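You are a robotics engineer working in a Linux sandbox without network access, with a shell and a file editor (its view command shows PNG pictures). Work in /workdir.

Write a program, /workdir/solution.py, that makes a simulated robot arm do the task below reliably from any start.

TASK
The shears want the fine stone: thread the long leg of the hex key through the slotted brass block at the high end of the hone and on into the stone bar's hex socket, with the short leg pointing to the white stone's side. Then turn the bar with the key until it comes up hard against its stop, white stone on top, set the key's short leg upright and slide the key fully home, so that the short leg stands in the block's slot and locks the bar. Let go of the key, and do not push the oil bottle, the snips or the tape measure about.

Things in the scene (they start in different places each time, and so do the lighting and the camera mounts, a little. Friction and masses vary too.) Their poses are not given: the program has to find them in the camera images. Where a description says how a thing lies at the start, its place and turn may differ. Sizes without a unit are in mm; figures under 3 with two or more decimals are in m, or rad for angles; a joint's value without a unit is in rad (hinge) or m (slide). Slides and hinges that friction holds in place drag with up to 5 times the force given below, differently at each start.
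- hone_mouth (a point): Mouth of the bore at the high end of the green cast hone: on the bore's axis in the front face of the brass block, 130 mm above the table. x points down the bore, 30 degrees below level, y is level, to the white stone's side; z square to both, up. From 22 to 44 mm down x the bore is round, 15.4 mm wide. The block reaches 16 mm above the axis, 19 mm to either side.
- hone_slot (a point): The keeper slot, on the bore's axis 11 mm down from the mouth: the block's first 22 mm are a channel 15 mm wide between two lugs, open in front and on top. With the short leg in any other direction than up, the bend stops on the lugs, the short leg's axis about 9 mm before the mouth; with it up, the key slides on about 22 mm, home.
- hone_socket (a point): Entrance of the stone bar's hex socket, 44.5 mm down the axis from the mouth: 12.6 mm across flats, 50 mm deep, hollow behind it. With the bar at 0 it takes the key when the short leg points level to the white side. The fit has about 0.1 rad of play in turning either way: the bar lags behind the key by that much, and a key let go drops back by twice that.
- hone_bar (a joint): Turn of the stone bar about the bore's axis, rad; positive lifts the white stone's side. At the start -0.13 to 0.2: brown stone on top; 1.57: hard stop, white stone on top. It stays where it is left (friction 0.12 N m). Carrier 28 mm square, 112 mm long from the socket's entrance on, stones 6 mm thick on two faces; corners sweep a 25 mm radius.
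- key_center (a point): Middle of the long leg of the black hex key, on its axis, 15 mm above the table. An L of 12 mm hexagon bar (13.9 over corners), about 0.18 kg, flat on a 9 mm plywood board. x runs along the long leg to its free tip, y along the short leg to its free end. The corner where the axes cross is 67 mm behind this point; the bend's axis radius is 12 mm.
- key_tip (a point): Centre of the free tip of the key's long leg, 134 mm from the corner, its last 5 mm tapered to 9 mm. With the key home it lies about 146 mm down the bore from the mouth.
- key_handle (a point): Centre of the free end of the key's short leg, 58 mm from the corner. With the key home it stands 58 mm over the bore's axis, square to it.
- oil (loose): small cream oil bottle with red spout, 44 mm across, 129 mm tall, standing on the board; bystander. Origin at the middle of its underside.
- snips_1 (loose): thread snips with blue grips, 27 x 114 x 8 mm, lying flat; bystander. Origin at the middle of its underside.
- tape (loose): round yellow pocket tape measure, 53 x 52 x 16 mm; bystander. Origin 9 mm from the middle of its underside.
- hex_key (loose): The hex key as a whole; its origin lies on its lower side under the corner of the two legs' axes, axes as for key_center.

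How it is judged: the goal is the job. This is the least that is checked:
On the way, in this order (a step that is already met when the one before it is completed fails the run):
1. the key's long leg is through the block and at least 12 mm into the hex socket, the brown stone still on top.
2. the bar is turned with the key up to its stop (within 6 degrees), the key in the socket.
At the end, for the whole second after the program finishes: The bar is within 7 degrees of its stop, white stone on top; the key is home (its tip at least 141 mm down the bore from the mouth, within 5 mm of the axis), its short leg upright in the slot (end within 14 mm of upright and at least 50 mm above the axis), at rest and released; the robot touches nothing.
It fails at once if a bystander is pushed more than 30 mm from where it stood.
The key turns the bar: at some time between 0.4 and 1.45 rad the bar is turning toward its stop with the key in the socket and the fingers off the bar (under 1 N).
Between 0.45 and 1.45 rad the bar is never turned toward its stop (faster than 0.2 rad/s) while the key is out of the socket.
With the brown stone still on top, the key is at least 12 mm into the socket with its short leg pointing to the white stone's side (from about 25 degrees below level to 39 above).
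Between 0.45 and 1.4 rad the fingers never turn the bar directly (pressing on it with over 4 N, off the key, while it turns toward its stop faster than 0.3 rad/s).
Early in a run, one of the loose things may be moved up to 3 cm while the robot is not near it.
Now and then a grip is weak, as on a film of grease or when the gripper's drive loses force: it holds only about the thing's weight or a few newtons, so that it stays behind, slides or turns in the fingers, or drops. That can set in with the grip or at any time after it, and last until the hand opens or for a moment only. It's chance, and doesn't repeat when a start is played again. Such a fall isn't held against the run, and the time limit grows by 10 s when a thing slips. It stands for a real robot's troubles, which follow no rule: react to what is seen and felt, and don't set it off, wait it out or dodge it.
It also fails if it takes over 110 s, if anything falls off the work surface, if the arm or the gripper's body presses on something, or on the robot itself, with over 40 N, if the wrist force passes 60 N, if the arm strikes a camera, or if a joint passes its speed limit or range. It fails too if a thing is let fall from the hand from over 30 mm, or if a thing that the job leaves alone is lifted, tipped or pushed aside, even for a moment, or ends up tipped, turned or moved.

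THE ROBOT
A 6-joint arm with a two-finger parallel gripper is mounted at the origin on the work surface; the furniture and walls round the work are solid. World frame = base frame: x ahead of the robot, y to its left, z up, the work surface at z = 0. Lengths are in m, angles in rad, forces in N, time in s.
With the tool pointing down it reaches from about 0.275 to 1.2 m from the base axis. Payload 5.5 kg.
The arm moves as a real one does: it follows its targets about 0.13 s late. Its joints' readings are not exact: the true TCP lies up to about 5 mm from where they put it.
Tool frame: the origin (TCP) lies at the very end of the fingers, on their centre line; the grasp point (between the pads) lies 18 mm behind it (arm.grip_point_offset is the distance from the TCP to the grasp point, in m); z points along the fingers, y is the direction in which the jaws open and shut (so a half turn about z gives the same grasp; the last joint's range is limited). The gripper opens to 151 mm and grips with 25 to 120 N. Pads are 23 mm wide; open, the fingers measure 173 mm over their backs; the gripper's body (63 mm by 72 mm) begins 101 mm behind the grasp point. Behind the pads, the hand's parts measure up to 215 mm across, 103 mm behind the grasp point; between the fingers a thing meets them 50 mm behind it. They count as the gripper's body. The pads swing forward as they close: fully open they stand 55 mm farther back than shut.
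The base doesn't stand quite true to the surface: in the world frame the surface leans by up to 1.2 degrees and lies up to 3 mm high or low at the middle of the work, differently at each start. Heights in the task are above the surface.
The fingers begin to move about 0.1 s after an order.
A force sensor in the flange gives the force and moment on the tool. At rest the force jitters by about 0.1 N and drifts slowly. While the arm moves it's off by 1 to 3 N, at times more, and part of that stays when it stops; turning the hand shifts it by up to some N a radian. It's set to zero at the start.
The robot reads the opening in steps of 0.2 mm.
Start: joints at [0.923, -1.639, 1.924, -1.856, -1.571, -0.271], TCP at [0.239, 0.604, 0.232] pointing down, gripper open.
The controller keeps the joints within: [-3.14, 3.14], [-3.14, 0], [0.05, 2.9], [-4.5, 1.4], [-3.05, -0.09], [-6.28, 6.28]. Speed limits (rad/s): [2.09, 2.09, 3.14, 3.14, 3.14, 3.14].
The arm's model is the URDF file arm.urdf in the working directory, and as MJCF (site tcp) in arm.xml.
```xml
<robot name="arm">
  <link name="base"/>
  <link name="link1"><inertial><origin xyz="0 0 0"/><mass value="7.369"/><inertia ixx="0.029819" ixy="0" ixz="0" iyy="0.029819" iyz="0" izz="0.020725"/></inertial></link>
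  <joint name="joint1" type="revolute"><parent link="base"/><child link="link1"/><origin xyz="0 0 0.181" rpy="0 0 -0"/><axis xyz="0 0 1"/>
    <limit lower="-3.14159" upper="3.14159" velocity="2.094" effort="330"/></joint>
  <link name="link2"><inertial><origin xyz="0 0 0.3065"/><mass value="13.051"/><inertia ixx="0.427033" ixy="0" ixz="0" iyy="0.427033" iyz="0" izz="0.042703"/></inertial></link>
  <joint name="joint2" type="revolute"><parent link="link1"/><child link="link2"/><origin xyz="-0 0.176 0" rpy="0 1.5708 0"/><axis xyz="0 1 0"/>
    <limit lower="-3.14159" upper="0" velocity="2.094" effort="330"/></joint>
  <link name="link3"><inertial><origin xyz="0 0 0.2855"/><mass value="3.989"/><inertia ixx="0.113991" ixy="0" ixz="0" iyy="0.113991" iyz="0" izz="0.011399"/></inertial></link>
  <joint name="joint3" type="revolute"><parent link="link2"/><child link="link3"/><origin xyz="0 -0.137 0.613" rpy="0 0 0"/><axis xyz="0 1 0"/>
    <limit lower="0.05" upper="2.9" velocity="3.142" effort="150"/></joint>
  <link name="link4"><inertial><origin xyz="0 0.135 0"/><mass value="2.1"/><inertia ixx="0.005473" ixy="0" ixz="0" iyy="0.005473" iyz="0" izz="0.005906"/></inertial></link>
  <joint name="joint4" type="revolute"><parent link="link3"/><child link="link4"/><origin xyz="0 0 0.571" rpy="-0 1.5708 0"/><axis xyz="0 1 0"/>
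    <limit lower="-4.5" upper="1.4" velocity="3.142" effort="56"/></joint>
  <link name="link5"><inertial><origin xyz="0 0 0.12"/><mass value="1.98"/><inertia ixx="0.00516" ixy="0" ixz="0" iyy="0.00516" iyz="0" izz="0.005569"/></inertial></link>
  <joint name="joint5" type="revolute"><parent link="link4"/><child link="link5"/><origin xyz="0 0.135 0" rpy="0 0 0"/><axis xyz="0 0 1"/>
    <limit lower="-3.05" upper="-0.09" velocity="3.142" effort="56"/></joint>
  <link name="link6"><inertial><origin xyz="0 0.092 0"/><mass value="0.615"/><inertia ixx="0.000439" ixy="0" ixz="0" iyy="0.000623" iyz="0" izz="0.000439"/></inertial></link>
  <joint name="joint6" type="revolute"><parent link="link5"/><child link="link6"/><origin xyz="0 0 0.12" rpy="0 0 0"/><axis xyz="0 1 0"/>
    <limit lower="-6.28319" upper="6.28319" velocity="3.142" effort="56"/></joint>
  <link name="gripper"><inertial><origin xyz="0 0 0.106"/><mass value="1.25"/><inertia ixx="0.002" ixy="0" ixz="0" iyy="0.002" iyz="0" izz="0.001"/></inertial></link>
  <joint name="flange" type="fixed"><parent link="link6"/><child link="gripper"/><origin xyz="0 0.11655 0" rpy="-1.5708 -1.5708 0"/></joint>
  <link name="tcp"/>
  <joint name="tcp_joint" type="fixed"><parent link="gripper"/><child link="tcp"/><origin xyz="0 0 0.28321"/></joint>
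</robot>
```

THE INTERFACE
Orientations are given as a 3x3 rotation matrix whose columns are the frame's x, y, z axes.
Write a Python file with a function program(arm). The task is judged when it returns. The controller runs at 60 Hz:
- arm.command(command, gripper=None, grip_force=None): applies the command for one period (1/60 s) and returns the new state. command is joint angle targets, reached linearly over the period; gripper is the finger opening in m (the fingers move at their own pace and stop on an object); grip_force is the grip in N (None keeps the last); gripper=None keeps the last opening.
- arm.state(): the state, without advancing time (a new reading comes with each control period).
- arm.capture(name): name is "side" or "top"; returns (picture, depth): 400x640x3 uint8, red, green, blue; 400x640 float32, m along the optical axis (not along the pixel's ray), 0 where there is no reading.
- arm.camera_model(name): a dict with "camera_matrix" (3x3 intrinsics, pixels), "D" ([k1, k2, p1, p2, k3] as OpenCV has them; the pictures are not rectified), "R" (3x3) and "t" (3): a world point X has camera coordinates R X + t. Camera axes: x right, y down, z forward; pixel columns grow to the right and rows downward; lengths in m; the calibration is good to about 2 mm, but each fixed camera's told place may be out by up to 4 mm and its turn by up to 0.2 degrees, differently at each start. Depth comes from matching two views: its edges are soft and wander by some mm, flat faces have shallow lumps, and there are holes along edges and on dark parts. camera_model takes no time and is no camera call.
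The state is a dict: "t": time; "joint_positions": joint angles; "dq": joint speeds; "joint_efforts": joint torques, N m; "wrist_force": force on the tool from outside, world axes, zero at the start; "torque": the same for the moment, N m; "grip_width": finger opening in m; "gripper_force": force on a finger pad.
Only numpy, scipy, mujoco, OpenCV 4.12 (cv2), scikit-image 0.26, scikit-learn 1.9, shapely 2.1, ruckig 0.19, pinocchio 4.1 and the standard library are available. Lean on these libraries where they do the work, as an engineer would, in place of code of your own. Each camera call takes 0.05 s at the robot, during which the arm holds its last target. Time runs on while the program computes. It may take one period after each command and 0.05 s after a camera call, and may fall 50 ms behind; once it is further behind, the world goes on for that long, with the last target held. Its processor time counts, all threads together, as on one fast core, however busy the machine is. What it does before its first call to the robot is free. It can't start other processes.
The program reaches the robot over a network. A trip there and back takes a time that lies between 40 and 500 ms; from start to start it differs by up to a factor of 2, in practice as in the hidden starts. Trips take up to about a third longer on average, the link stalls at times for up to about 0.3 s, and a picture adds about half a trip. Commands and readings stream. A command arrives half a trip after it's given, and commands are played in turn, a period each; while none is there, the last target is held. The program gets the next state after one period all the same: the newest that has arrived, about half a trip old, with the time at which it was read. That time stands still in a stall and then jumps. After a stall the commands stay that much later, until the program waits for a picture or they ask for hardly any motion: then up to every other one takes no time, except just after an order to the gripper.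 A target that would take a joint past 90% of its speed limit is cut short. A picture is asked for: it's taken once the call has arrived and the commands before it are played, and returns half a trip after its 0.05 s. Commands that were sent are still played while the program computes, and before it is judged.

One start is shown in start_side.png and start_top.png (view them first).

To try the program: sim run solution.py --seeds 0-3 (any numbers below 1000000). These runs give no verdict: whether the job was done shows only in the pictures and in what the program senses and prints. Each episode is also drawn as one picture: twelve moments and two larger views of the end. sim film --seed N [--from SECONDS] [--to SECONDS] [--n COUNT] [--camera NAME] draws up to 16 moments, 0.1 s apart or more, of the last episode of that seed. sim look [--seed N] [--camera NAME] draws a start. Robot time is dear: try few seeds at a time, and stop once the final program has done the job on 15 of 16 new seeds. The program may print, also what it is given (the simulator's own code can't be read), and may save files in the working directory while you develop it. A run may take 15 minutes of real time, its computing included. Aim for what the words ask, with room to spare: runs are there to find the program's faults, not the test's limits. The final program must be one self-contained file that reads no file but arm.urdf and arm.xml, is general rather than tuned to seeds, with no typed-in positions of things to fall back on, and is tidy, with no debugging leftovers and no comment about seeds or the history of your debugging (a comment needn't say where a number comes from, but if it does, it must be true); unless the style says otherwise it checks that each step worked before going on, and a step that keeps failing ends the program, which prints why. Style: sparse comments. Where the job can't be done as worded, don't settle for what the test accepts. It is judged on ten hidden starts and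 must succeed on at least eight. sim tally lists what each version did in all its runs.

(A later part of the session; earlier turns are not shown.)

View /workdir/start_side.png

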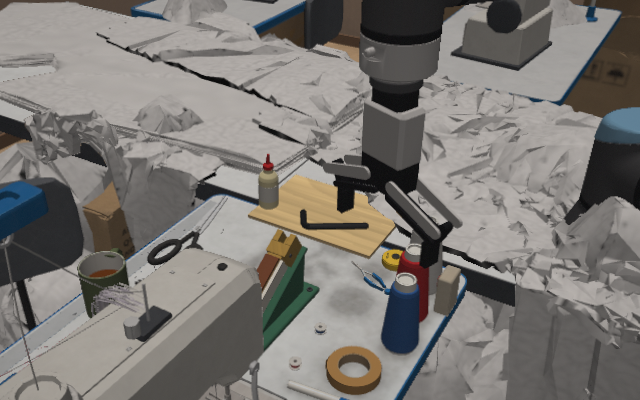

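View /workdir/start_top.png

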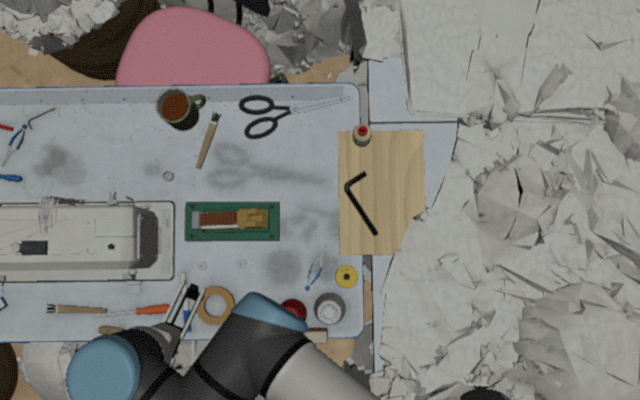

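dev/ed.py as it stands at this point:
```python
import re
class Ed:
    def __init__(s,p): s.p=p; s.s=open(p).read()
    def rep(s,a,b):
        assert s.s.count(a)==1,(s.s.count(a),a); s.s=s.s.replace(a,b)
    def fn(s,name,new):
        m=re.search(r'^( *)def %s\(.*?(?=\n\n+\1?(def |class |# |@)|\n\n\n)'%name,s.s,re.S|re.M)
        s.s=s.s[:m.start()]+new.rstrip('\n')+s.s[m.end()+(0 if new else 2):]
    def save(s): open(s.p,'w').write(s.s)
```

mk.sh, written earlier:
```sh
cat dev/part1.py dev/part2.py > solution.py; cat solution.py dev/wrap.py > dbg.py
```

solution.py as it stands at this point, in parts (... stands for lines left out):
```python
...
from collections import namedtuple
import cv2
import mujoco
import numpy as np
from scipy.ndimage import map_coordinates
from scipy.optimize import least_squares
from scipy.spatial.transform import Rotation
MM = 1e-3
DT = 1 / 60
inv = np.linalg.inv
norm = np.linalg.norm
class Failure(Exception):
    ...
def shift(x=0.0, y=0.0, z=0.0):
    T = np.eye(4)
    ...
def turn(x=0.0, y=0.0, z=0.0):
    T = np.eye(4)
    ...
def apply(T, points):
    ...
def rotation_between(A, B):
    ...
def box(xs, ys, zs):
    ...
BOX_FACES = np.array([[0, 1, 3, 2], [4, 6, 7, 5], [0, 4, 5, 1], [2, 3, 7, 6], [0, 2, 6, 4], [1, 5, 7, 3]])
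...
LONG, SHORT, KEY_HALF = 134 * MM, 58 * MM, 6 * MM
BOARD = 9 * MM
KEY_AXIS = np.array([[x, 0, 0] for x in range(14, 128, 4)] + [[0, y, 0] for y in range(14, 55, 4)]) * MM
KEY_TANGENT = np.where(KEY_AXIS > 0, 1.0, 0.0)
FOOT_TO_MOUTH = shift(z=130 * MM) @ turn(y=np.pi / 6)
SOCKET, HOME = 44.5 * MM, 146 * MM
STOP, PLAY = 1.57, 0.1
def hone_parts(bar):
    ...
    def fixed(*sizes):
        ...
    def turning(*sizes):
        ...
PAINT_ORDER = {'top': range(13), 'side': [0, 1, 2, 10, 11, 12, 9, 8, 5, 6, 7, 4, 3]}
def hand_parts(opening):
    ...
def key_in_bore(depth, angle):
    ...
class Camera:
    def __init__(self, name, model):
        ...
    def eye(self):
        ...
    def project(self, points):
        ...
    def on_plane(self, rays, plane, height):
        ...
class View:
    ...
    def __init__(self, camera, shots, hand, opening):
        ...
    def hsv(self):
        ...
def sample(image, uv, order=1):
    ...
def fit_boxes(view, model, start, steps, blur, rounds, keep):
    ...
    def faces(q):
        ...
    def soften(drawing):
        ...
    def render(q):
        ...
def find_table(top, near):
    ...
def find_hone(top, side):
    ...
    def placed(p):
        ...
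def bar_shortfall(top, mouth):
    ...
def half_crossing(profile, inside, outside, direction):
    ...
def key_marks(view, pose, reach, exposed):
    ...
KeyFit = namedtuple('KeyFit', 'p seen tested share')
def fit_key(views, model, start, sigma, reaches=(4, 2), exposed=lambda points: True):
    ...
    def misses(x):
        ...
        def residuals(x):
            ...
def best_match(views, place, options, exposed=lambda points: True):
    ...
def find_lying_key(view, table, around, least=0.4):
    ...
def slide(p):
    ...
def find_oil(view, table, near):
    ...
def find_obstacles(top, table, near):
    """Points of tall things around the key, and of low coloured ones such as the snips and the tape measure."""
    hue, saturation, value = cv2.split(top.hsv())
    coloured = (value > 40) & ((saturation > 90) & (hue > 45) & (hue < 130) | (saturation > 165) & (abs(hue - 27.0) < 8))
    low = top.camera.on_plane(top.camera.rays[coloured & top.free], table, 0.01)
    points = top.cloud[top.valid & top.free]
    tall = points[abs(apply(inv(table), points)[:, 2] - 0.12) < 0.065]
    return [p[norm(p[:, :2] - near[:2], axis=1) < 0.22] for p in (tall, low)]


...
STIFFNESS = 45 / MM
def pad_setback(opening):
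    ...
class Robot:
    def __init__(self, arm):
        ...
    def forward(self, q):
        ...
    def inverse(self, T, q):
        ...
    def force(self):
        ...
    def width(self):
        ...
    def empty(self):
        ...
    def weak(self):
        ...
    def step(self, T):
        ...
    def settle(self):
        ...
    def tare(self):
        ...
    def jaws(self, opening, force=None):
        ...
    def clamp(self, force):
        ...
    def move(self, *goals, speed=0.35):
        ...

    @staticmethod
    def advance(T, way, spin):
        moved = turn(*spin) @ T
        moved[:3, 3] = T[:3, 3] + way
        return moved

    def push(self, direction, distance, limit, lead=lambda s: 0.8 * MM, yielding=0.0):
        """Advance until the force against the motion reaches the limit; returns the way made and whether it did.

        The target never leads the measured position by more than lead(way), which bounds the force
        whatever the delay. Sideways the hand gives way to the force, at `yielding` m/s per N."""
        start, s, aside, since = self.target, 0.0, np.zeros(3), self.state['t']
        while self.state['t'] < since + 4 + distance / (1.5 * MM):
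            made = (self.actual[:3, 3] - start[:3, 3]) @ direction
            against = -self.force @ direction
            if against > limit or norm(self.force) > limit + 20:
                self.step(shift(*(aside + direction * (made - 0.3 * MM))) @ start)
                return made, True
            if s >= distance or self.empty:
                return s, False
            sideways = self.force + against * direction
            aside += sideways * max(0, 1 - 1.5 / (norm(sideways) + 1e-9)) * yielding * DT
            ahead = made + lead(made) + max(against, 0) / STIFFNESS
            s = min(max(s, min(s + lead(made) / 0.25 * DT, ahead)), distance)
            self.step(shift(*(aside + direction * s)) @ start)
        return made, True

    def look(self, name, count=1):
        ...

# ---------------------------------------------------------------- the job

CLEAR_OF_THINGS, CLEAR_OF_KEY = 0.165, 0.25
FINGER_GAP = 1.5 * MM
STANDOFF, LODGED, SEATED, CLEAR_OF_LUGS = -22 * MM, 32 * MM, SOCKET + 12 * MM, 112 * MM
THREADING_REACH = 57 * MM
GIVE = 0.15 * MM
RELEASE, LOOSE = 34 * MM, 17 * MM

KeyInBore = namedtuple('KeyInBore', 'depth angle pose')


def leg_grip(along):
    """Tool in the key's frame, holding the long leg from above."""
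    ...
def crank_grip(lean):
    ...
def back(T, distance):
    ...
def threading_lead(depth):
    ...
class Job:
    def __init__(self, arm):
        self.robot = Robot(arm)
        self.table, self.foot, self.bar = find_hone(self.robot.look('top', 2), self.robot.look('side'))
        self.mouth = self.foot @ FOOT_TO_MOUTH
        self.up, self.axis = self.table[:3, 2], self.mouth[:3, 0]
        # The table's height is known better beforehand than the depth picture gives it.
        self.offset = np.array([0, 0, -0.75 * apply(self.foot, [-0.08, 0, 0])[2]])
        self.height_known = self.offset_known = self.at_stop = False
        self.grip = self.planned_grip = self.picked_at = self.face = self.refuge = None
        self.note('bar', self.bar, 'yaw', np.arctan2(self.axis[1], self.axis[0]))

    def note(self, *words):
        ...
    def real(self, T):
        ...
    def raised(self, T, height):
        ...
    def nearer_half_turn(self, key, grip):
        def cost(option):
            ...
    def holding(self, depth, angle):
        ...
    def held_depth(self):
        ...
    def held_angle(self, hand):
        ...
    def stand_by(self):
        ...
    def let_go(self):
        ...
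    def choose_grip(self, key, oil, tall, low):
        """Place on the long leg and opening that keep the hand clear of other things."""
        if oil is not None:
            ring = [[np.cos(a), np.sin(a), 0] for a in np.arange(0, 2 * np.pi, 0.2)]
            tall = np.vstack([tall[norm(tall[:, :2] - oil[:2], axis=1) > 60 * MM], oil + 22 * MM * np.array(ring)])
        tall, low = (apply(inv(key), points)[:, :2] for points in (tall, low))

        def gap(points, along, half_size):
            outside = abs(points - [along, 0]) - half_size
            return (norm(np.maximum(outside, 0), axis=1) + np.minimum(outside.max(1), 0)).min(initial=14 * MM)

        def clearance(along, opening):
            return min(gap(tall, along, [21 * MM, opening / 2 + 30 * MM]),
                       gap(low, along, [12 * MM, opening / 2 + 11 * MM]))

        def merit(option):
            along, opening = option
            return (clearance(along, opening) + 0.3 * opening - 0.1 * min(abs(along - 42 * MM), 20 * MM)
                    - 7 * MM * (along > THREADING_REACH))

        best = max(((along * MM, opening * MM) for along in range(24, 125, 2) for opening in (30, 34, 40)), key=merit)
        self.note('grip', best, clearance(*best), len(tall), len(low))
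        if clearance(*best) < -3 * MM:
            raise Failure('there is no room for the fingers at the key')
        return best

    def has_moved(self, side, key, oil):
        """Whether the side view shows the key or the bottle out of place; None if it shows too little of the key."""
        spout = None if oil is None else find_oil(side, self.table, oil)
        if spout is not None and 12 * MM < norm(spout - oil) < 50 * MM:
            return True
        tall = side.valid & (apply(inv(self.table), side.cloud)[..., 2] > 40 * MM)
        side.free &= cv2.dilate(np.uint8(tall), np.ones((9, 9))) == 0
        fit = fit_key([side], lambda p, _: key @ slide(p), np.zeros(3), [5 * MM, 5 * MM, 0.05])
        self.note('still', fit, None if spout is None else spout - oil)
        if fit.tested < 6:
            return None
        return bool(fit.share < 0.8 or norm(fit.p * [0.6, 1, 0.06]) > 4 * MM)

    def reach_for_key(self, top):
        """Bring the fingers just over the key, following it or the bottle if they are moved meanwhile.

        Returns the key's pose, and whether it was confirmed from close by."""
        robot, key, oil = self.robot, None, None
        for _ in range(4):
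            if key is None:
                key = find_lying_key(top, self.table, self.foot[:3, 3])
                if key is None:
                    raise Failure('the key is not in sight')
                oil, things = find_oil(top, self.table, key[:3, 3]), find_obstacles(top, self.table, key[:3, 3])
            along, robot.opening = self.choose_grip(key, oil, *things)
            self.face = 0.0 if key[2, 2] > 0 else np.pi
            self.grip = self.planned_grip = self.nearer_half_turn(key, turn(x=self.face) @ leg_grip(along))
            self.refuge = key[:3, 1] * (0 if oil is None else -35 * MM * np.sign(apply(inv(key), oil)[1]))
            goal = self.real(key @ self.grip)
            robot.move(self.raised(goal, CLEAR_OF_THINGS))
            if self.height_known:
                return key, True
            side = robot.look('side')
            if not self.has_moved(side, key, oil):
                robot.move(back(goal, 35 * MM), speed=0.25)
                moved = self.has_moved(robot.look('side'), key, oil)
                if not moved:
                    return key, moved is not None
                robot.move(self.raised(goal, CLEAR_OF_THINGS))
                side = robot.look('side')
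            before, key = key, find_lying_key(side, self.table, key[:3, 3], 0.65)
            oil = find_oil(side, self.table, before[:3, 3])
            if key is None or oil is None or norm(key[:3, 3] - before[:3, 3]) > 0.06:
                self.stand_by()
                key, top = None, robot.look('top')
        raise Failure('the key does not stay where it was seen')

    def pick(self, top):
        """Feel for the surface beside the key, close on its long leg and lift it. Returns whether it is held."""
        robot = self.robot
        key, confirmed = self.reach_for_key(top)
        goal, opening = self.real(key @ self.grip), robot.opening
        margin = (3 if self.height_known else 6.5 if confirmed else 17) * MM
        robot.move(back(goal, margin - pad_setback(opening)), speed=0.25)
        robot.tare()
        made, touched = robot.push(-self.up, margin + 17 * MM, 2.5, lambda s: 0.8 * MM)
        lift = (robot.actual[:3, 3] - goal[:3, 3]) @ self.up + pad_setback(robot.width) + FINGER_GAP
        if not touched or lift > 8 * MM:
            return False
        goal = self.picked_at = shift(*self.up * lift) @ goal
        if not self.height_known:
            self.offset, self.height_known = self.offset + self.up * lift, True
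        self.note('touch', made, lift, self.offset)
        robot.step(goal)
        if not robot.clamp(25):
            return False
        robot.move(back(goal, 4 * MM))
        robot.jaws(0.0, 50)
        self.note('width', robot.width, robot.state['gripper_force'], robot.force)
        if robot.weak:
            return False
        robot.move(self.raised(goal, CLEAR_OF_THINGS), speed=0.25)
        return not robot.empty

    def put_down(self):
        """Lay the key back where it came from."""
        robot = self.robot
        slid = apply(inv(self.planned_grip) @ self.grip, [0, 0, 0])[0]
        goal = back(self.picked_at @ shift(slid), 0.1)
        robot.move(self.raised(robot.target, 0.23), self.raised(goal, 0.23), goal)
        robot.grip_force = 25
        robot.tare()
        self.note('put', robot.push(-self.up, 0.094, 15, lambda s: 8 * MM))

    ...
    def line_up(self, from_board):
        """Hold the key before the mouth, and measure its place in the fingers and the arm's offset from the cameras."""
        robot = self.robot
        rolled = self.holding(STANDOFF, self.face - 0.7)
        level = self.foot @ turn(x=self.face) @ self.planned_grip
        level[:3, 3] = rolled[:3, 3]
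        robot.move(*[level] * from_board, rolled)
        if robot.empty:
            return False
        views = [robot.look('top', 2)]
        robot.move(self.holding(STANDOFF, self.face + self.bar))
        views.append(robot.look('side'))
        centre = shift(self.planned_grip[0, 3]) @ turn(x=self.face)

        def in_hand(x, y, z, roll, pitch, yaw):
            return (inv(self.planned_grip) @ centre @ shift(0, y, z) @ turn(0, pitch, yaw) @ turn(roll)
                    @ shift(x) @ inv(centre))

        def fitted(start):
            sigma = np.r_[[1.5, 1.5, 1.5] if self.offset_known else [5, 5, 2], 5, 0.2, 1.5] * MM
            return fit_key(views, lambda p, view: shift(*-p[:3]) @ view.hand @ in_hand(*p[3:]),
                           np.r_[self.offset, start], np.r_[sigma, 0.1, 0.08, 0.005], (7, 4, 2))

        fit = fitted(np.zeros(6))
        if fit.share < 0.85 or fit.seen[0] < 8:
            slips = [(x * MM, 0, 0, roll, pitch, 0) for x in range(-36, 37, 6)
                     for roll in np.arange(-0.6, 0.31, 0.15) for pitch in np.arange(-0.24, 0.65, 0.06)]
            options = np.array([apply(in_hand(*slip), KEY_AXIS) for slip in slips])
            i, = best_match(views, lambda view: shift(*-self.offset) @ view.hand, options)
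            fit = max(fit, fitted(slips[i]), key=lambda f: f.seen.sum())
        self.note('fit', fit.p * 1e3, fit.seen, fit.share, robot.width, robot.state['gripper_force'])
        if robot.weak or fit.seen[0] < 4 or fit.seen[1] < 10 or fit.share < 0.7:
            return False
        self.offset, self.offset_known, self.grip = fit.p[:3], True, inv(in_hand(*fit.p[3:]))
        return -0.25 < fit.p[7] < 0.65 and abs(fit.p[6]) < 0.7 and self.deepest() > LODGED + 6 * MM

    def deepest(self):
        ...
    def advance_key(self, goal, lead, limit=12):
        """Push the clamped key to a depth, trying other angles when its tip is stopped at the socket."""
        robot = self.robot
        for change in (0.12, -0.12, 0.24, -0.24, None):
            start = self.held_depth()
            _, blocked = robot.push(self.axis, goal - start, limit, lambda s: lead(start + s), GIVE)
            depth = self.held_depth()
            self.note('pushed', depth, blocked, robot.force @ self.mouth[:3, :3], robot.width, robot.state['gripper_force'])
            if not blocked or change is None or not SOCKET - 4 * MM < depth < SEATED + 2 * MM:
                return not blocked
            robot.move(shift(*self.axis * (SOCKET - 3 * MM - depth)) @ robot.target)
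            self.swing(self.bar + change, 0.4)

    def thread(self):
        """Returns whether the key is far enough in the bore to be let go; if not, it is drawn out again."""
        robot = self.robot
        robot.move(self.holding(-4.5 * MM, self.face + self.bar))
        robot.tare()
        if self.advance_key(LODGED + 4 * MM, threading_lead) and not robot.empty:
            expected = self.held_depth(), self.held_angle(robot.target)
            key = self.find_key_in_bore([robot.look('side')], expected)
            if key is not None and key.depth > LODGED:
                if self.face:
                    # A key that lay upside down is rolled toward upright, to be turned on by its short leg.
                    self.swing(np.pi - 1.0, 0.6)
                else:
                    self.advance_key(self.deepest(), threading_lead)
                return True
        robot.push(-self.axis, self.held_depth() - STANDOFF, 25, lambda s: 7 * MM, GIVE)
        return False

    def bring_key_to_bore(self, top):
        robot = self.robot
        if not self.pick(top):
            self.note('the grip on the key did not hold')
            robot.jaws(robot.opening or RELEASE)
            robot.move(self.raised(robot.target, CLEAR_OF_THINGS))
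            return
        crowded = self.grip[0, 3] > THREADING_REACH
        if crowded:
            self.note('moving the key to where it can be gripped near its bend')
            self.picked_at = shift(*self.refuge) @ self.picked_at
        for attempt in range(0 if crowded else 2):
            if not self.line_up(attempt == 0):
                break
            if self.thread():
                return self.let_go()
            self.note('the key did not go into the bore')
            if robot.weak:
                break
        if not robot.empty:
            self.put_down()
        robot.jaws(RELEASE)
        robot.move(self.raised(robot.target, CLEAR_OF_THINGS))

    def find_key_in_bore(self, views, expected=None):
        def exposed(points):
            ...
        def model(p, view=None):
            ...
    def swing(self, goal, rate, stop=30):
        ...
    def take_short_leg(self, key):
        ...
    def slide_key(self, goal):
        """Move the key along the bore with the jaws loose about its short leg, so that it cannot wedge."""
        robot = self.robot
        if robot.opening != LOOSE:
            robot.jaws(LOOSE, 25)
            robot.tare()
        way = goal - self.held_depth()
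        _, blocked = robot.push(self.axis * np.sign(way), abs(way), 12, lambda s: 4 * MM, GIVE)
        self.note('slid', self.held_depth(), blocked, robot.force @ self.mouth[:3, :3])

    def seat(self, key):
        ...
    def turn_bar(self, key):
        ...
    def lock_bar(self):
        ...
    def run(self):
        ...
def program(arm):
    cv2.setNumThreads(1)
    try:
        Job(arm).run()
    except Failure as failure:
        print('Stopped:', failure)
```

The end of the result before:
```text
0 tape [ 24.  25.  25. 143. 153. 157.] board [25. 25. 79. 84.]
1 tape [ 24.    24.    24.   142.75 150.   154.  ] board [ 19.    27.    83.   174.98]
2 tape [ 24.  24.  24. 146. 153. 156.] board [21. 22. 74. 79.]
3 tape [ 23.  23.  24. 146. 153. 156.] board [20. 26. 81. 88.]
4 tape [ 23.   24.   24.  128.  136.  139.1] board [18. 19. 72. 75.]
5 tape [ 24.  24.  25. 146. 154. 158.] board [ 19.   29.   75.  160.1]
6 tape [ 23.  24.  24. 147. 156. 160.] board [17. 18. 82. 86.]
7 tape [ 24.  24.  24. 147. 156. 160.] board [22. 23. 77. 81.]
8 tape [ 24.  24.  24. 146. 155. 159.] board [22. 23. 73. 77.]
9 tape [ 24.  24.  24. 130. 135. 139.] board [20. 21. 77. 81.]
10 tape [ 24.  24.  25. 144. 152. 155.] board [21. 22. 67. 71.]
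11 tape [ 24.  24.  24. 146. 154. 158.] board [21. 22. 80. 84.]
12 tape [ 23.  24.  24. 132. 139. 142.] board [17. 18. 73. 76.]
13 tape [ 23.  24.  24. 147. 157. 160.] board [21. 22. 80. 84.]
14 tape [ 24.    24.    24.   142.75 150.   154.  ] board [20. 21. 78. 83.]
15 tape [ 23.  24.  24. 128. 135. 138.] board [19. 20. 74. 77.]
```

```bash
cd /workdir; python3 - <<'E'
import sys,re; sys.path.insert(0,'dev')
from ed import Ed
e=Ed('dev/part1.py')
e.rep('''    coloured = (value > 40) & ((saturation > 90) & (hue > 45) & (hue < 130) | (saturation > 165) & (abs(hue - 27.0) < 8))
''','''    green_or_blue = (saturation > 90) & (hue > 45) & (hue < 130)
    yellow = (saturation > 108) & (hue > 19) & (hue < 35)
    coloured = (value > 40) & (green_or_blue | yellow)
''')
e.save()
e=Ed('dev/part2.py')
for k in ("'bar'","'grip'","'still'","'touch'","'width'","'fit'","'pushed'","'bore'","'stop'","'slid'","'short'"):
    e.s=re.sub(r"\n *self\.note\(%s,.*"%k,'',e.s)
e.s=re.sub(r"\n *if len\(resistance\) %.*",'',e.s)
e.rep("self.note('put', robot.push(-self.up, 0.094, 15, lambda s: 8 * MM))","robot.push(-self.up, 0.094, 15, lambda s: 8 * MM)")
e.rep("        _, blocked = robot.push(self.axis * np.sign(way)","        robot.push(self.axis * np.sign(way)")
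e.rep("_, blocked = robot.push(self.axis, goal","blocked = robot.push(self.axis, goal")
e.rep("made, touched = robot.push","touched = robot.push")
e.s=e.s.replace("return made, True","return True").replace("return s, False","return False")
e.rep("returns the way made and whether it did.","returns whether it was stopped.")
e.rep("limit, lead=lambda s: 0.8 * MM, yielding=0.0","limit, lead, yielding=0.0")
e.rep('''        """Place on the long leg and opening that keep the hand clear of other things."""''','''        """Place on the long leg and opening that keep the hand clear, and the way out from whatever is nearest."""''')
e.rep('''        return best
''','''        points = np.vstack([tall, low, [1, 1]])
        nearest = points[norm(points - [42 * MM, 0], axis=1).argmin()]
        return *best, key[:3, 1] * -np.sign(nearest[1])
''')
e.rep("along, robot.opening = self.choose_grip","along, robot.opening, self.way_out = self.choose_grip")
e.rep("            self.refuge = key[:3, 1] * (0 if oil is None else -35 * MM * np.sign(apply(inv(key), oil)[1]))\n","")
e.rep("self.face = self.refuge = None","self.face = self.way_out = None")
e.rep("shift(*self.refuge)","shift(*self.way_out * 35 * MM)")
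e.rep('''            before, key = key, find''','''            self.note('the key or the bottle has been moved')
            before, key = key, find''')
e.fn('note','''    def note(self, text):
        print(f"{self.robot.state['t']:5.1f} s  {text}")
''')
e.rep('''        if not robot.empty:
            self.put_down()
        robot.jaws(RELEASE)''','''        if robot.empty:
            self.note('the key fell from the fingers')
        else:
            self.note('laying the key down to grip it afresh')
            self.put_down()
        robot.jaws(RELEASE)''')
e.rep('''            self.note('moving the key to where it can be gripped near its bend')
''','')
e.fn('run','''    def work_short_leg(self, key):
        self.take_short_leg(key)
        if key.depth < SEATED:
            self.seat(key)
        else:
            if not self.at_stop:
                self.turn_bar(key)
            if self.at_stop:
                self.lock_bar()
        self.let_go()

    def run(self):
        """Do the next thing that the pictures call for, until they show the job done."""
        robot, key = self.robot, None
        top = robot.look('top')
        for _ in range(MAX_ROUNDS):
            if key is None:
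                self.bring_key_to_bore(top)
            else:
                self.work_short_leg(key)
            self.stand_by()
            top = robot.look('top')
            key = self.find_key_in_bore([top, robot.look('side')])
            shortfall = bar_shortfall(top, self.mouth)
            self.at_stop = shortfall < 0.07
            where = 'not in the bore' if key is None else f'{key.depth / MM:.1f} mm deep at {key.angle:.2f} rad'
            status = f'key {where}, bar {shortfall:.2f} rad short of its stop'
            self.note(status)
            if self.at_stop and key is not None and key.depth > HOME - 3 * MM and abs(key.angle - STOP) < 0.15:
                return
        raise Failure(f'not done after {MAX_ROUNDS} rounds: {status}')
''')
e.rep("        Job(arm).run()\n","        Job(arm).run()\n        print('Done: white stone on top, key home.')\n")
e.rep("GIVE = 0.15 * MM\n","GIVE = 0.15 * MM  # per second and newton\nMAX_ROUNDS = 7\n")
e.save()
E
sh mk.sh; awk 'length>120{print FILENAME": "FNR}' solution.py; sed -n '/^# -.* robot/,$p' solution.py
```

```text
solution.py: 235
solution.py: 326
solution.py: 341
# ---------------------------------------------------------------- robot

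STIFFNESS = 45 / MM


def pad_setback(opening):
    """How far the finger ends stand behind the TCP at this opening."""
    return 0.0793 - np.sqrt(0.0793 ** 2 - (opening / 2) ** 2)


class Robot:
    def __init__(self, arm):
        self.arm = arm
        self.model = mujoco.MjModel.from_xml_path('arm.xml')
        self.data = mujoco.MjData(self.model)
        self.cameras = {name: Camera(name, arm.camera_model(name)) for name in ('top', 'side')}
        self.state = arm.state()
        self.q = np.array(self.state['joint_positions'])
        self.target = self.actual = self.forward(self.q)
        self.opening = self.grip_force = None
        self.zero_force = np.zeros(3)

    def forward(self, q):
        self.data.qpos[:] = q
        mujoco.mj_kinematics(self.model, self.data)
        T = shift(*self.data.site_xpos[0])
        T[:3, :3] = self.data.site_xmat[0].reshape(3, 3)
        return T

    def inverse(self, T, q):
        q, J = q.copy(), np.zeros((6, 6))
        for _ in range(40):
            now = self.forward(q)
            error = np.r_[T[:3, 3] - now[:3, 3], rotation_between(now, T)]
            if norm(error) < 1e-5:
                return q
            mujoco.mj_comPos(self.model, self.data)
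            mujoco.mj_jacSite(self.model, self.data, J[:3], J[3:], 0)
            change = np.linalg.solve(J.T @ J + 1e-6 * np.eye(6), J.T @ error)
            q += change / max(1, abs(change).max() / 0.3)
        raise Failure('a pose is out of reach')

    @property
    def force(self):
        return self.state['wrist_force'] - self.zero_force

    @property
    def width(self):
        return self.state['grip_width']

    @property
    def empty(self):
        return self.opening == 0 and self.width < 3 * MM

    @property
    def weak(self):
        return self.opening == 0 and self.state['gripper_force'] < 0.7 * self.grip_force

    def step(self, T):
        self.q, self.target = self.inverse(T, self.q), T
        self.state = self.arm.command(self.q, gripper=self.opening, grip_force=self.grip_force)
        self.actual = self.forward(self.state['joint_positions'])

    def settle(self):
        for _ in range(90):
            self.step(self.target)
            if norm(self.actual[:3, 3] - self.target[:3, 3]) < 0.3 * MM and abs(self.state['dq']).max() < 0.005:
                break

    def tare(self):
        self.settle()
        readings = []
        for _ in range(8):
            self.step(self.target)
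            readings.append(self.state['wrist_force'])
        self.zero_force = np.mean(readings, 0)

    def jaws(self, opening, force=None):
        """Open or close, and wait until the fingers have come to rest."""
        self.opening, self.grip_force = opening, force
        widths, since = [], self.state['t']
        while self.state['t'] < since + 2.5:
            self.step(self.target)
            widths.append((self.state['t'], self.width))
            recent = [w for t, w in widths if t > self.state['t'] - 0.15]
            if self.state['t'] > since + 0.65 and len(recent) > 3 and np.ptp(recent) < 0.3 * MM:
                break

    def clamp(self, force):
        """Close gently on the key, and once more if the grip is weak. Returns whether it holds."""
        start = self.opening
        for attempt in range(3):
            if attempt:
                self.jaws(start, force)
            self.grip_force = force
            for opening in np.arange(start, 10 * MM, -0.8 * MM):
                self.opening = opening
                self.step(self.target)
            self.jaws(0.0, force)
            if self.empty or not self.weak:
                break
        return not self.weak

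    def move(self, *goals, speed=0.35):
        """Free move through the goals; each leg starts while the one before is still slowing down."""
        start, legs, q, before, begin = self.target, [], self.q, self.target, 0.0
        for goal in goals:
            way, spin, travel = goal[:3, 3] - before[:3, 3], rotation_between(before, goal), 0
            for part in (1 / 3, 2 / 3, 1):
                q, q_before = self.inverse(self.advance(before, way * part, spin * part), q), q
                travel = np.maximum(travel, 3 * abs(q - q_before))
            if (q < self.model.jnt_range[:, 0] + 0.05).any() or (q > self.model.jnt_range[:, 1] - 0.05).any():
                raise Failure('a pose is beyond the joint limits')
            length = max(0.25 + 1.3 * norm(way) / speed, 0.2 + (travel / [0.8, 0.8, 1.2, 1.2, 1.2, 1.25]).max())
            legs.append((begin, length, way, spin))
            before, begin = goal, begin + length - min(0.2 * length, 0.15)
        for t in np.arange(0, legs[-1][0] + legs[-1][1] + DT, DT):
            T = start
            for begin, length, way, spin in legs:
                u = np.clip((t - begin) / length, 0, 1)
                u = u ** 3 * (10 - 15 * u + 6 * u * u)
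                T = self.advance(T, way * u, spin * u)
            self.step(T)

    @staticmethod
    def advance(T, way, spin):
        moved = turn(*spin) @ T
        moved[:3, 3] = T[:3, 3] + way
        return moved

    def push(self, direction, distance, limit, lead, yielding=0.0):
        """Advance until the force against the motion reaches the limit; returns whether it was stopped.

        The target never leads the measured position by more than lead(way), which bounds the force
        whatever the delay. Sideways the hand gives way to the force, at `yielding` m/s per N."""
        start, s, aside, since = self.target, 0.0, np.zeros(3), self.state['t']
        while self.state['t'] < since + 4 + distance / (1.5 * MM):
            made = (self.actual[:3, 3] - start[:3, 3]) @ direction
            against = -self.force @ direction
            if against > limit or norm(self.force) > limit + 20:
                self.step(shift(*(aside + direction * (made - 0.3 * MM))) @ start)
                return True
            if s >= distance or self.empty:
                return False
            sideways = self.force + against * direction
            aside += sideways * max(0, 1 - 1.5 / (norm(sideways) + 1e-9)) * yielding * DT
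            ahead = made + lead(made) + max(against, 0) / STIFFNESS
            s = min(max(s, min(s + lead(made) / 0.25 * DT, ahead)), distance)
            self.step(shift(*(aside + direction * s)) @ start)
        return True

    def look(self, name, count=1):
        self.settle()
        shots = [self.arm.capture(name) for _ in range(count)]
        return View(self.cameras[name], shots, self.actual, self.width)


# ---------------------------------------------------------------- the job

CLEAR_OF_THINGS, CLEAR_OF_KEY = 0.165, 0.25
FINGER_GAP = 1.5 * MM
STANDOFF, LODGED, SEATED, CLEAR_OF_LUGS = -22 * MM, 32 * MM, SOCKET + 12 * MM, 112 * MM
THREADING_REACH = 57 * MM
GIVE = 0.15 * MM  # per second and newton
MAX_ROUNDS = 7
RELEASE, LOOSE = 34 * MM, 17 * MM

KeyInBore = namedtuple('KeyInBore', 'depth angle pose')


def leg_grip(along):
    """Tool in the key's frame, holding the long leg from above."""
    return shift(along, 0, FINGER_GAP - KEY_HALF) @ turn(x=np.pi)


def crank_grip(lean):
    """Tool in the key's frame on the short leg: jaws along the bore, leaning so that it ends the turn above level."""
    return shift(y=45 * MM) @ turn(x=-lean) @ turn(z=np.pi / 2) @ turn(x=np.pi) @ shift(z=12 * MM)


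def back(T, distance):
    return T @ shift(z=-distance)


def threading_lead(depth):
    """Slow where the tip can meet an edge: at the mouth, the round bore and the socket."""
    near_edge = any(abs(depth - edge) < 4.5 * MM for edge in (0, 22 * MM, SOCKET + MM))
    return 1.2 * MM if near_edge else 2.5 * MM if depth < SEATED else 3.5 * MM


class Job:
    def __init__(self, arm):
        self.robot = Robot(arm)
        self.table, self.foot, self.bar = find_hone(self.robot.look('top', 2), self.robot.look('side'))
        self.mouth = self.foot @ FOOT_TO_MOUTH
        self.up, self.axis = self.table[:3, 2], self.mouth[:3, 0]
        # The table's height is known better beforehand than the depth picture gives it.
        self.offset = np.array([0, 0, -0.75 * apply(self.foot, [-0.08, 0, 0])[2]])
        self.height_known = self.offset_known = self.at_stop = False
        self.grip = self.planned_grip = self.picked_at = self.face = self.way_out = None

    def note(self, text):
        print(f"{self.robot.state['t']:5.1f} s  {text}")

    def real(self, T):
        """From where the cameras put a pose to where the joints do."""
        return shift(*self.offset) @ T

    def raised(self, T, height):
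        return shift(*self.up * max(0, height - apply(inv(self.real(self.table)), T[:3, 3])[2])) @ T

    def nearer_half_turn(self, key, grip):
        def cost(option):
            wrist = self.robot.inverse(key @ option, self.robot.q)[5]
            return abs(wrist - self.robot.q[5]) + 5 * max(0, abs(wrist) - 2.8)

        return min((grip, grip @ turn(z=np.pi)), key=cost)

    def holding(self, depth, angle):
        return self.real(self.mouth @ key_in_bore(depth, angle) @ self.grip)

    def held_depth(self):
        return apply(inv(self.real(self.mouth)) @ self.robot.target @ inv(self.grip), [LONG, 0, 0])[0]

    def held_angle(self, hand):
        R = inv(self.mouth) @ hand @ inv(self.grip)
        return (np.arctan2(R[2, 1], R[1, 1]) + 2) % (2 * np.pi) - 2

    def stand_by(self):
        """Withdraw to where both cameras see the hone and the board."""
        robot, key = self.robot, self.mouth @ key_in_bore(80 * MM, 0) @ turn(y=-np.pi / 6)
        goal = back(self.real(key @ self.nearer_half_turn(key, crank_grip(0.7))), 0.14)
        robot.move(self.raised(robot.target, CLEAR_OF_KEY), goal)

    def let_go(self):
        self.robot.jaws(RELEASE)
        self.robot.move(back(self.robot.target, 0.06))

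    # Picking the key up

    def choose_grip(self, key, oil, tall, low):
        """Place on the long leg and opening that keep the hand clear, and the way out from whatever is nearest."""
        if oil is not None:
            ring = [[np.cos(a), np.sin(a), 0] for a in np.arange(0, 2 * np.pi, 0.2)]
            tall = np.vstack([tall[norm(tall[:, :2] - oil[:2], axis=1) > 60 * MM], oil + 22 * MM * np.array(ring)])
        tall, low = (apply(inv(key), points)[:, :2] for points in (tall, low))

        def gap(points, along, half_size):
            outside = abs(points - [along, 0]) - half_size
            return (norm(np.maximum(outside, 0), axis=1) + np.minimum(outside.max(1), 0)).min(initial=14 * MM)

        def clearance(along, opening):
            return min(gap(tall, along, [21 * MM, opening / 2 + 30 * MM]),
                       gap(low, along, [12 * MM, opening / 2 + 11 * MM]))

        def merit(option):
            along, opening = option
            return (clearance(along, opening) + 0.3 * opening - 0.1 * min(abs(along - 42 * MM), 20 * MM)
                    - 7 * MM * (along > THREADING_REACH))

        best = max(((along * MM, opening * MM) for along in range(24, 125, 2) for opening in (30, 34, 40)), key=merit)
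        if clearance(*best) < -3 * MM:
            raise Failure('there is no room for the fingers at the key')
        points = np.vstack([tall, low, [1, 1]])
        nearest = points[norm(points - [42 * MM, 0], axis=1).argmin()]
        return *best, key[:3, 1] * -np.sign(nearest[1])

    def has_moved(self, side, key, oil):
        """Whether the side view shows the key or the bottle out of place; None if it shows too little of the key."""
        spout = None if oil is None else find_oil(side, self.table, oil)
        if spout is not None and 12 * MM < norm(spout - oil) < 50 * MM:
            return True
        tall = side.valid & (apply(inv(self.table), side.cloud)[..., 2] > 40 * MM)
        side.free &= cv2.dilate(np.uint8(tall), np.ones((9, 9))) == 0
        fit = fit_key([side], lambda p, _: key @ slide(p), np.zeros(3), [5 * MM, 5 * MM, 0.05])
        if fit.tested < 6:
            return None
        return bool(fit.share < 0.8 or norm(fit.p * [0.6, 1, 0.06]) > 4 * MM)

    def reach_for_key(self, top):
        """Bring the fingers just over the key, following it or the bottle if they are moved meanwhile.

        Returns the key's pose, and whether it was confirmed from close by."""
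        robot, key, oil = self.robot, None, None
        for _ in range(4):
            if key is None:
                key = find_lying_key(top, self.table, self.foot[:3, 3])
                if key is None:
                    raise Failure('the key is not in sight')
                oil, things = find_oil(top, self.table, key[:3, 3]), find_obstacles(top, self.table, key[:3, 3])
            along, robot.opening, self.way_out = self.choose_grip(key, oil, *things)
            self.face = 0.0 if key[2, 2] > 0 else np.pi
            self.grip = self.planned_grip = self.nearer_half_turn(key, turn(x=self.face) @ leg_grip(along))
            goal = self.real(key @ self.grip)
            robot.move(self.raised(goal, CLEAR_OF_THINGS))
            if self.height_known:
                return key, True
            side = robot.look('side')
            if not self.has_moved(side, key, oil):
                robot.move(back(goal, 35 * MM), speed=0.25)
                moved = self.has_moved(robot.look('side'), key, oil)
                if not moved:
                    return key, moved is not None
                robot.move(self.raised(goal, CLEAR_OF_THINGS))
                side = robot.look('side')
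            self.note('the key or the bottle has been moved')
            before, key = key, find_lying_key(side, self.table, key[:3, 3], 0.65)
            oil = find_oil(side, self.table, before[:3, 3])
            if key is None or oil is None or norm(key[:3, 3] - before[:3, 3]) > 0.06:
                self.stand_by()
                key, top = None, robot.look('top')
        raise Failure('the key does not stay where it was seen')

    def pick(self, top):
        """Feel for the surface beside the key, close on its long leg and lift it. Returns whether it is held."""
        robot = self.robot
        key, confirmed = self.reach_for_key(top)
        goal, opening = self.real(key @ self.grip), robot.opening
        margin = (3 if self.height_known else 6.5 if confirmed else 17) * MM
        robot.move(back(goal, margin - pad_setback(opening)), speed=0.25)
        robot.tare()
        touched = robot.push(-self.up, margin + 17 * MM, 2.5, lambda s: 0.8 * MM)
        lift = (robot.actual[:3, 3] - goal[:3, 3]) @ self.up + pad_setback(robot.width) + FINGER_GAP
        if not touched or lift > 8 * MM:
            return False
        goal = self.picked_at = shift(*self.up * lift) @ goal
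        if not self.height_known:
            self.offset, self.height_known = self.offset + self.up * lift, True
        robot.step(goal)
        if not robot.clamp(25):
            return False
        robot.move(back(goal, 4 * MM))
        robot.jaws(0.0, 50)
        if robot.weak:
            return False
        robot.move(self.raised(goal, CLEAR_OF_THINGS), speed=0.25)
        return not robot.empty

    def put_down(self):
        """Lay the key back where it came from."""
        robot = self.robot
        slid = apply(inv(self.planned_grip) @ self.grip, [0, 0, 0])[0]
        goal = back(self.picked_at @ shift(slid), 0.1)
        robot.move(self.raised(robot.target, 0.23), self.raised(goal, 0.23), goal)
        robot.grip_force = 25
        robot.tare()
        robot.push(-self.up, 0.094, 15, lambda s: 8 * MM)

    # Threading

    def line_up(self, from_board):
        """Hold the key before the mouth, and measure its place in the fingers and the arm's offset from the cameras."""
        robot = self.robot
        rolled = self.holding(STANDOFF, self.face - 0.7)
        level = self.foot @ turn(x=self.face) @ self.planned_grip
        level[:3, 3] = rolled[:3, 3]
        robot.move(*[level] * from_board, rolled)
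        if robot.empty:
            return False
        views = [robot.look('top', 2)]
        robot.move(self.holding(STANDOFF, self.face + self.bar))
        views.append(robot.look('side'))
        centre = shift(self.planned_grip[0, 3]) @ turn(x=self.face)

        def in_hand(x, y, z, roll, pitch, yaw):
            return (inv(self.planned_grip) @ centre @ shift(0, y, z) @ turn(0, pitch, yaw) @ turn(roll)
                    @ shift(x) @ inv(centre))

        def fitted(start):
            sigma = np.r_[[1.5, 1.5, 1.5] if self.offset_known else [5, 5, 2], 5, 0.2, 1.5] * MM
            return fit_key(views, lambda p, view: shift(*-p[:3]) @ view.hand @ in_hand(*p[3:]),
                           np.r_[self.offset, start], np.r_[sigma, 0.1, 0.08, 0.005], (7, 4, 2))

        fit = fitted(np.zeros(6))
        if fit.share < 0.85 or fit.seen[0] < 8:
            slips = [(x * MM, 0, 0, roll, pitch, 0) for x in range(-36, 37, 6)
                     for roll in np.arange(-0.6, 0.31, 0.15) for pitch in np.arange(-0.24, 0.65, 0.06)]
            options = np.array([apply(in_hand(*slip), KEY_AXIS) for slip in slips])
            i, = best_match(views, lambda view: shift(*-self.offset) @ view.hand, options)
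            fit = max(fit, fitted(slips[i]), key=lambda f: f.seen.sum())
        if robot.weak or fit.seen[0] < 4 or fit.seen[1] < 10 or fit.share < 0.7:
            return False
        self.offset, self.offset_known, self.grip = fit.p[:3], True, inv(in_hand(*fit.p[3:]))
        return -0.25 < fit.p[7] < 0.65 and abs(fit.p[6]) < 0.7 and self.deepest() > LODGED + 6 * MM

    def deepest(self):
        """How far the key goes in before the fingers reach the block."""
        return min(84 * MM, LONG - self.grip[0, 3] - 17 * MM)

    def advance_key(self, goal, lead, limit=12):
        """Push the clamped key to a depth, trying other angles when its tip is stopped at the socket."""
        robot = self.robot
        for change in (0.12, -0.12, 0.24, -0.24, None):
            start = self.held_depth()
            blocked = robot.push(self.axis, goal - start, limit, lambda s: lead(start + s), GIVE)
            depth = self.held_depth()
            if not blocked or change is None or not SOCKET - 4 * MM < depth < SEATED + 2 * MM:
                return not blocked
            robot.move(shift(*self.axis * (SOCKET - 3 * MM - depth)) @ robot.target)
            self.swing(self.bar + change, 0.4)

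    def thread(self):
        """Returns whether the key is far enough in the bore to be let go; if not, it is drawn out again."""
        robot = self.robot
        robot.move(self.holding(-4.5 * MM, self.face + self.bar))
        robot.tare()
        if self.advance_key(LODGED + 4 * MM, threading_lead) and not robot.empty:
            expected = self.held_depth(), self.held_angle(robot.target)
            key = self.find_key_in_bore([robot.look('side')], expected)
            if key is not None and key.depth > LODGED:
                if self.face:
                    # A key that lay upside down is rolled toward upright, to be turned on by its short leg.
                    self.swing(np.pi - 1.0, 0.6)
                else:
                    self.advance_key(self.deepest(), threading_lead)
                return True
        robot.push(-self.axis, self.held_depth() - STANDOFF, 25, lambda s: 7 * MM, GIVE)
        return False

    def bring_key_to_bore(self, top):
        robot = self.robot
        if not self.pick(top):
            self.note('the grip on the key did not hold')
            robot.jaws(robot.opening or RELEASE)
            robot.move(self.raised(robot.target, CLEAR_OF_THINGS))
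            return
        crowded = self.grip[0, 3] > THREADING_REACH
        if crowded:
            self.picked_at = shift(*self.way_out * 35 * MM) @ self.picked_at
        for attempt in range(0 if crowded else 2):
            if not self.line_up(attempt == 0):
                break
            if self.thread():
                return self.let_go()
            self.note('the key did not go into the bore')
            if robot.weak:
                break
        if robot.empty:
            self.note('the key fell from the fingers')
        else:
            self.note('laying the key down to grip it afresh')
            self.put_down()
        robot.jaws(RELEASE)
        robot.move(self.raised(robot.target, CLEAR_OF_THINGS))

    def find_key_in_bore(self, views, expected=None):
        def exposed(points):
            p = apply(inv(self.mouth), points)
            return (p[..., 0] < -4 * MM) | (np.hypot(p[..., 1], p[..., 2]) > 24 * MM)

        def model(p, view=None):
            return self.mouth @ shift(25 * MM, *p[2:4]) @ turn(0, *p[4:]) @ key_in_bore(p[0] - 25 * MM, p[1])

        if expected is None:
            depths, angles = np.arange(20, 150, 2) * MM, np.arange(-1.8, 2.6, 0.08)
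            turned = np.array([apply(key_in_bore(0, a), KEY_AXIS) for a in angles])
            i, j = best_match(views, lambda _: self.mouth, turned + depths[:, None, None, None] * [1, 0, 0], exposed)
            expected = depths[i], angles[j]
        wobble = 0.04 if expected[0] < SEATED else 0.008
        fit = fit_key(views, model, [*expected, 0, 0, 0, 0],
                      [5 * MM, 0.2, 0.5 * MM, 0.5 * MM, wobble, wobble], (4, 2), exposed)
        return KeyInBore(*fit.p[:2], model(fit.p)) if fit.share > 0.7 and fit.seen.sum() >= 5 * len(views) else None

    # Turning and locking

    def swing(self, goal, rate, stop=30):
        """Turn the held key about the bore. Ends early, and true, if the resistance rises by `stop` newtons."""
        robot, angle, resistance, least = self.robot, self.held_angle(self.robot.target), [], np.inf
        local = turn(x=-angle) @ inv(self.real(self.mouth)) @ robot.target
        while abs(goal - angle) > 1e-4 and not robot.empty:
            angle += np.clip(goal - angle, -rate * DT, rate * DT)
            tangent = (self.mouth @ turn(x=angle))[:3, 2]
            binding = robot.force - tangent * (robot.force @ tangent)
            self.offset = self.offset + binding * max(0, 1 - 7 / (norm(binding) + 1e-9)) * GIVE * DT
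            robot.step(self.real(self.mouth) @ turn(x=angle) @ local)
            resistance.append(-robot.force @ tangent)
            recent = np.mean(resistance[-8:])
            least = min(least, recent) if len(resistance) > 20 else least
            if recent - least > stop or norm(robot.force) > 40:
                return True
        return False

    def take_short_leg(self, key):
        robot = self.robot
        self.grip = self.nearer_half_turn(key.pose, crank_grip(np.clip(np.pi / 4, key.angle - 1.2, key.angle + 1.0)))
        goal = self.real(key.pose @ self.grip)
        robot.opening = RELEASE
        robot.move(self.raised(back(goal, 0.05), 0.22), back(goal, 0.04), goal, speed=0.2)
        robot.tare()

    def slide_key(self, goal):
        """Move the key along the bore with the jaws loose about its short leg, so that it cannot wedge."""
        robot = self.robot
        if robot.opening != LOOSE:
            robot.jaws(LOOSE, 25)
            robot.tare()
        way = goal - self.held_depth()
        robot.push(self.axis * np.sign(way), abs(way), 12, lambda s: 4 * MM, GIVE)

    def seat(self, key):
        """Finish threading a key that was let go short of the socket."""
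        if not self.robot.clamp(40):
            return
        self.robot.move(self.holding(key.depth, key.angle))
        if key.depth < SOCKET + 3 * MM:
            self.swing(self.bar, 0.5)
        self.advance_key(75 * MM, lambda depth: 2.5 * MM, 15)

    def turn_bar(self, key):
        robot = self.robot
        if key.depth > CLEAR_OF_LUGS + 4 * MM:
            self.slide_key(CLEAR_OF_LUGS - 6 * MM)
            if self.held_depth() > CLEAR_OF_LUGS:
                return
        if not robot.clamp(40):
            return
        self.swing(min(key.angle, STOP - 0.5), 0.4)
        self.swing(STOP, 0.45)
        # The hex starts to cam over in its socket if it is forced far past the stop.
        felt = self.swing(STOP + 0.45, 0.13, stop=2.8)
        self.at_stop = felt and self.held_angle(robot.actual) > STOP + PLAY and not robot.weak

    def lock_bar(self):
        robot = self.robot
        if robot.opening and not robot.clamp(30):
            return
        self.swing(STOP, 0.4)
        self.slide_key(HOME + 10 * MM)
        if self.held_depth() < CLEAR_OF_LUGS:
            robot.move(shift(*self.axis * -3 * MM) @ robot.target)
            if robot.clamp(25):
                self.advance_key(CLEAR_OF_LUGS, lambda depth: 4 * MM, 20)
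                self.slide_key(HOME + 10 * MM)

    def work_short_leg(self, key):
        self.take_short_leg(key)
        if key.depth < SEATED:
            self.seat(key)
        else:
            if not self.at_stop:
                self.turn_bar(key)
            if self.at_stop:
                self.lock_bar()
        self.let_go()

    def run(self):
        """Do the next thing that the pictures call for, until they show the job done."""
        robot, key = self.robot, None
        top = robot.look('top')
        for _ in range(MAX_ROUNDS):
            if key is None:
                self.bring_key_to_bore(top)
            else:
                self.work_short_leg(key)
            self.stand_by()
            top = robot.look('top')
            key = self.find_key_in_bore([top, robot.look('side')])
            shortfall = bar_shortfall(top, self.mouth)
            self.at_stop = shortfall < 0.07
            where = 'not in the bore' if key is None else f'{key.depth / MM:.1f} mm deep at {key.angle:.2f} rad'
            status = f'key {where}, bar {shortfall:.2f} rad short of its stop'
            self.note(status)
            if self.at_stop and key is not None and key.depth > HOME - 3 * MM and abs(key.angle - STOP) < 0.15:
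                return
        raise Failure(f'not done after {MAX_ROUNDS} rounds: {status}')


def program(arm):
    cv2.setNumThreads(1)
    try:
        Job(arm).run()
        print('Done: white stone on top, key home.')
    except Failure as failure:
        print('Stopped:', failure)
```

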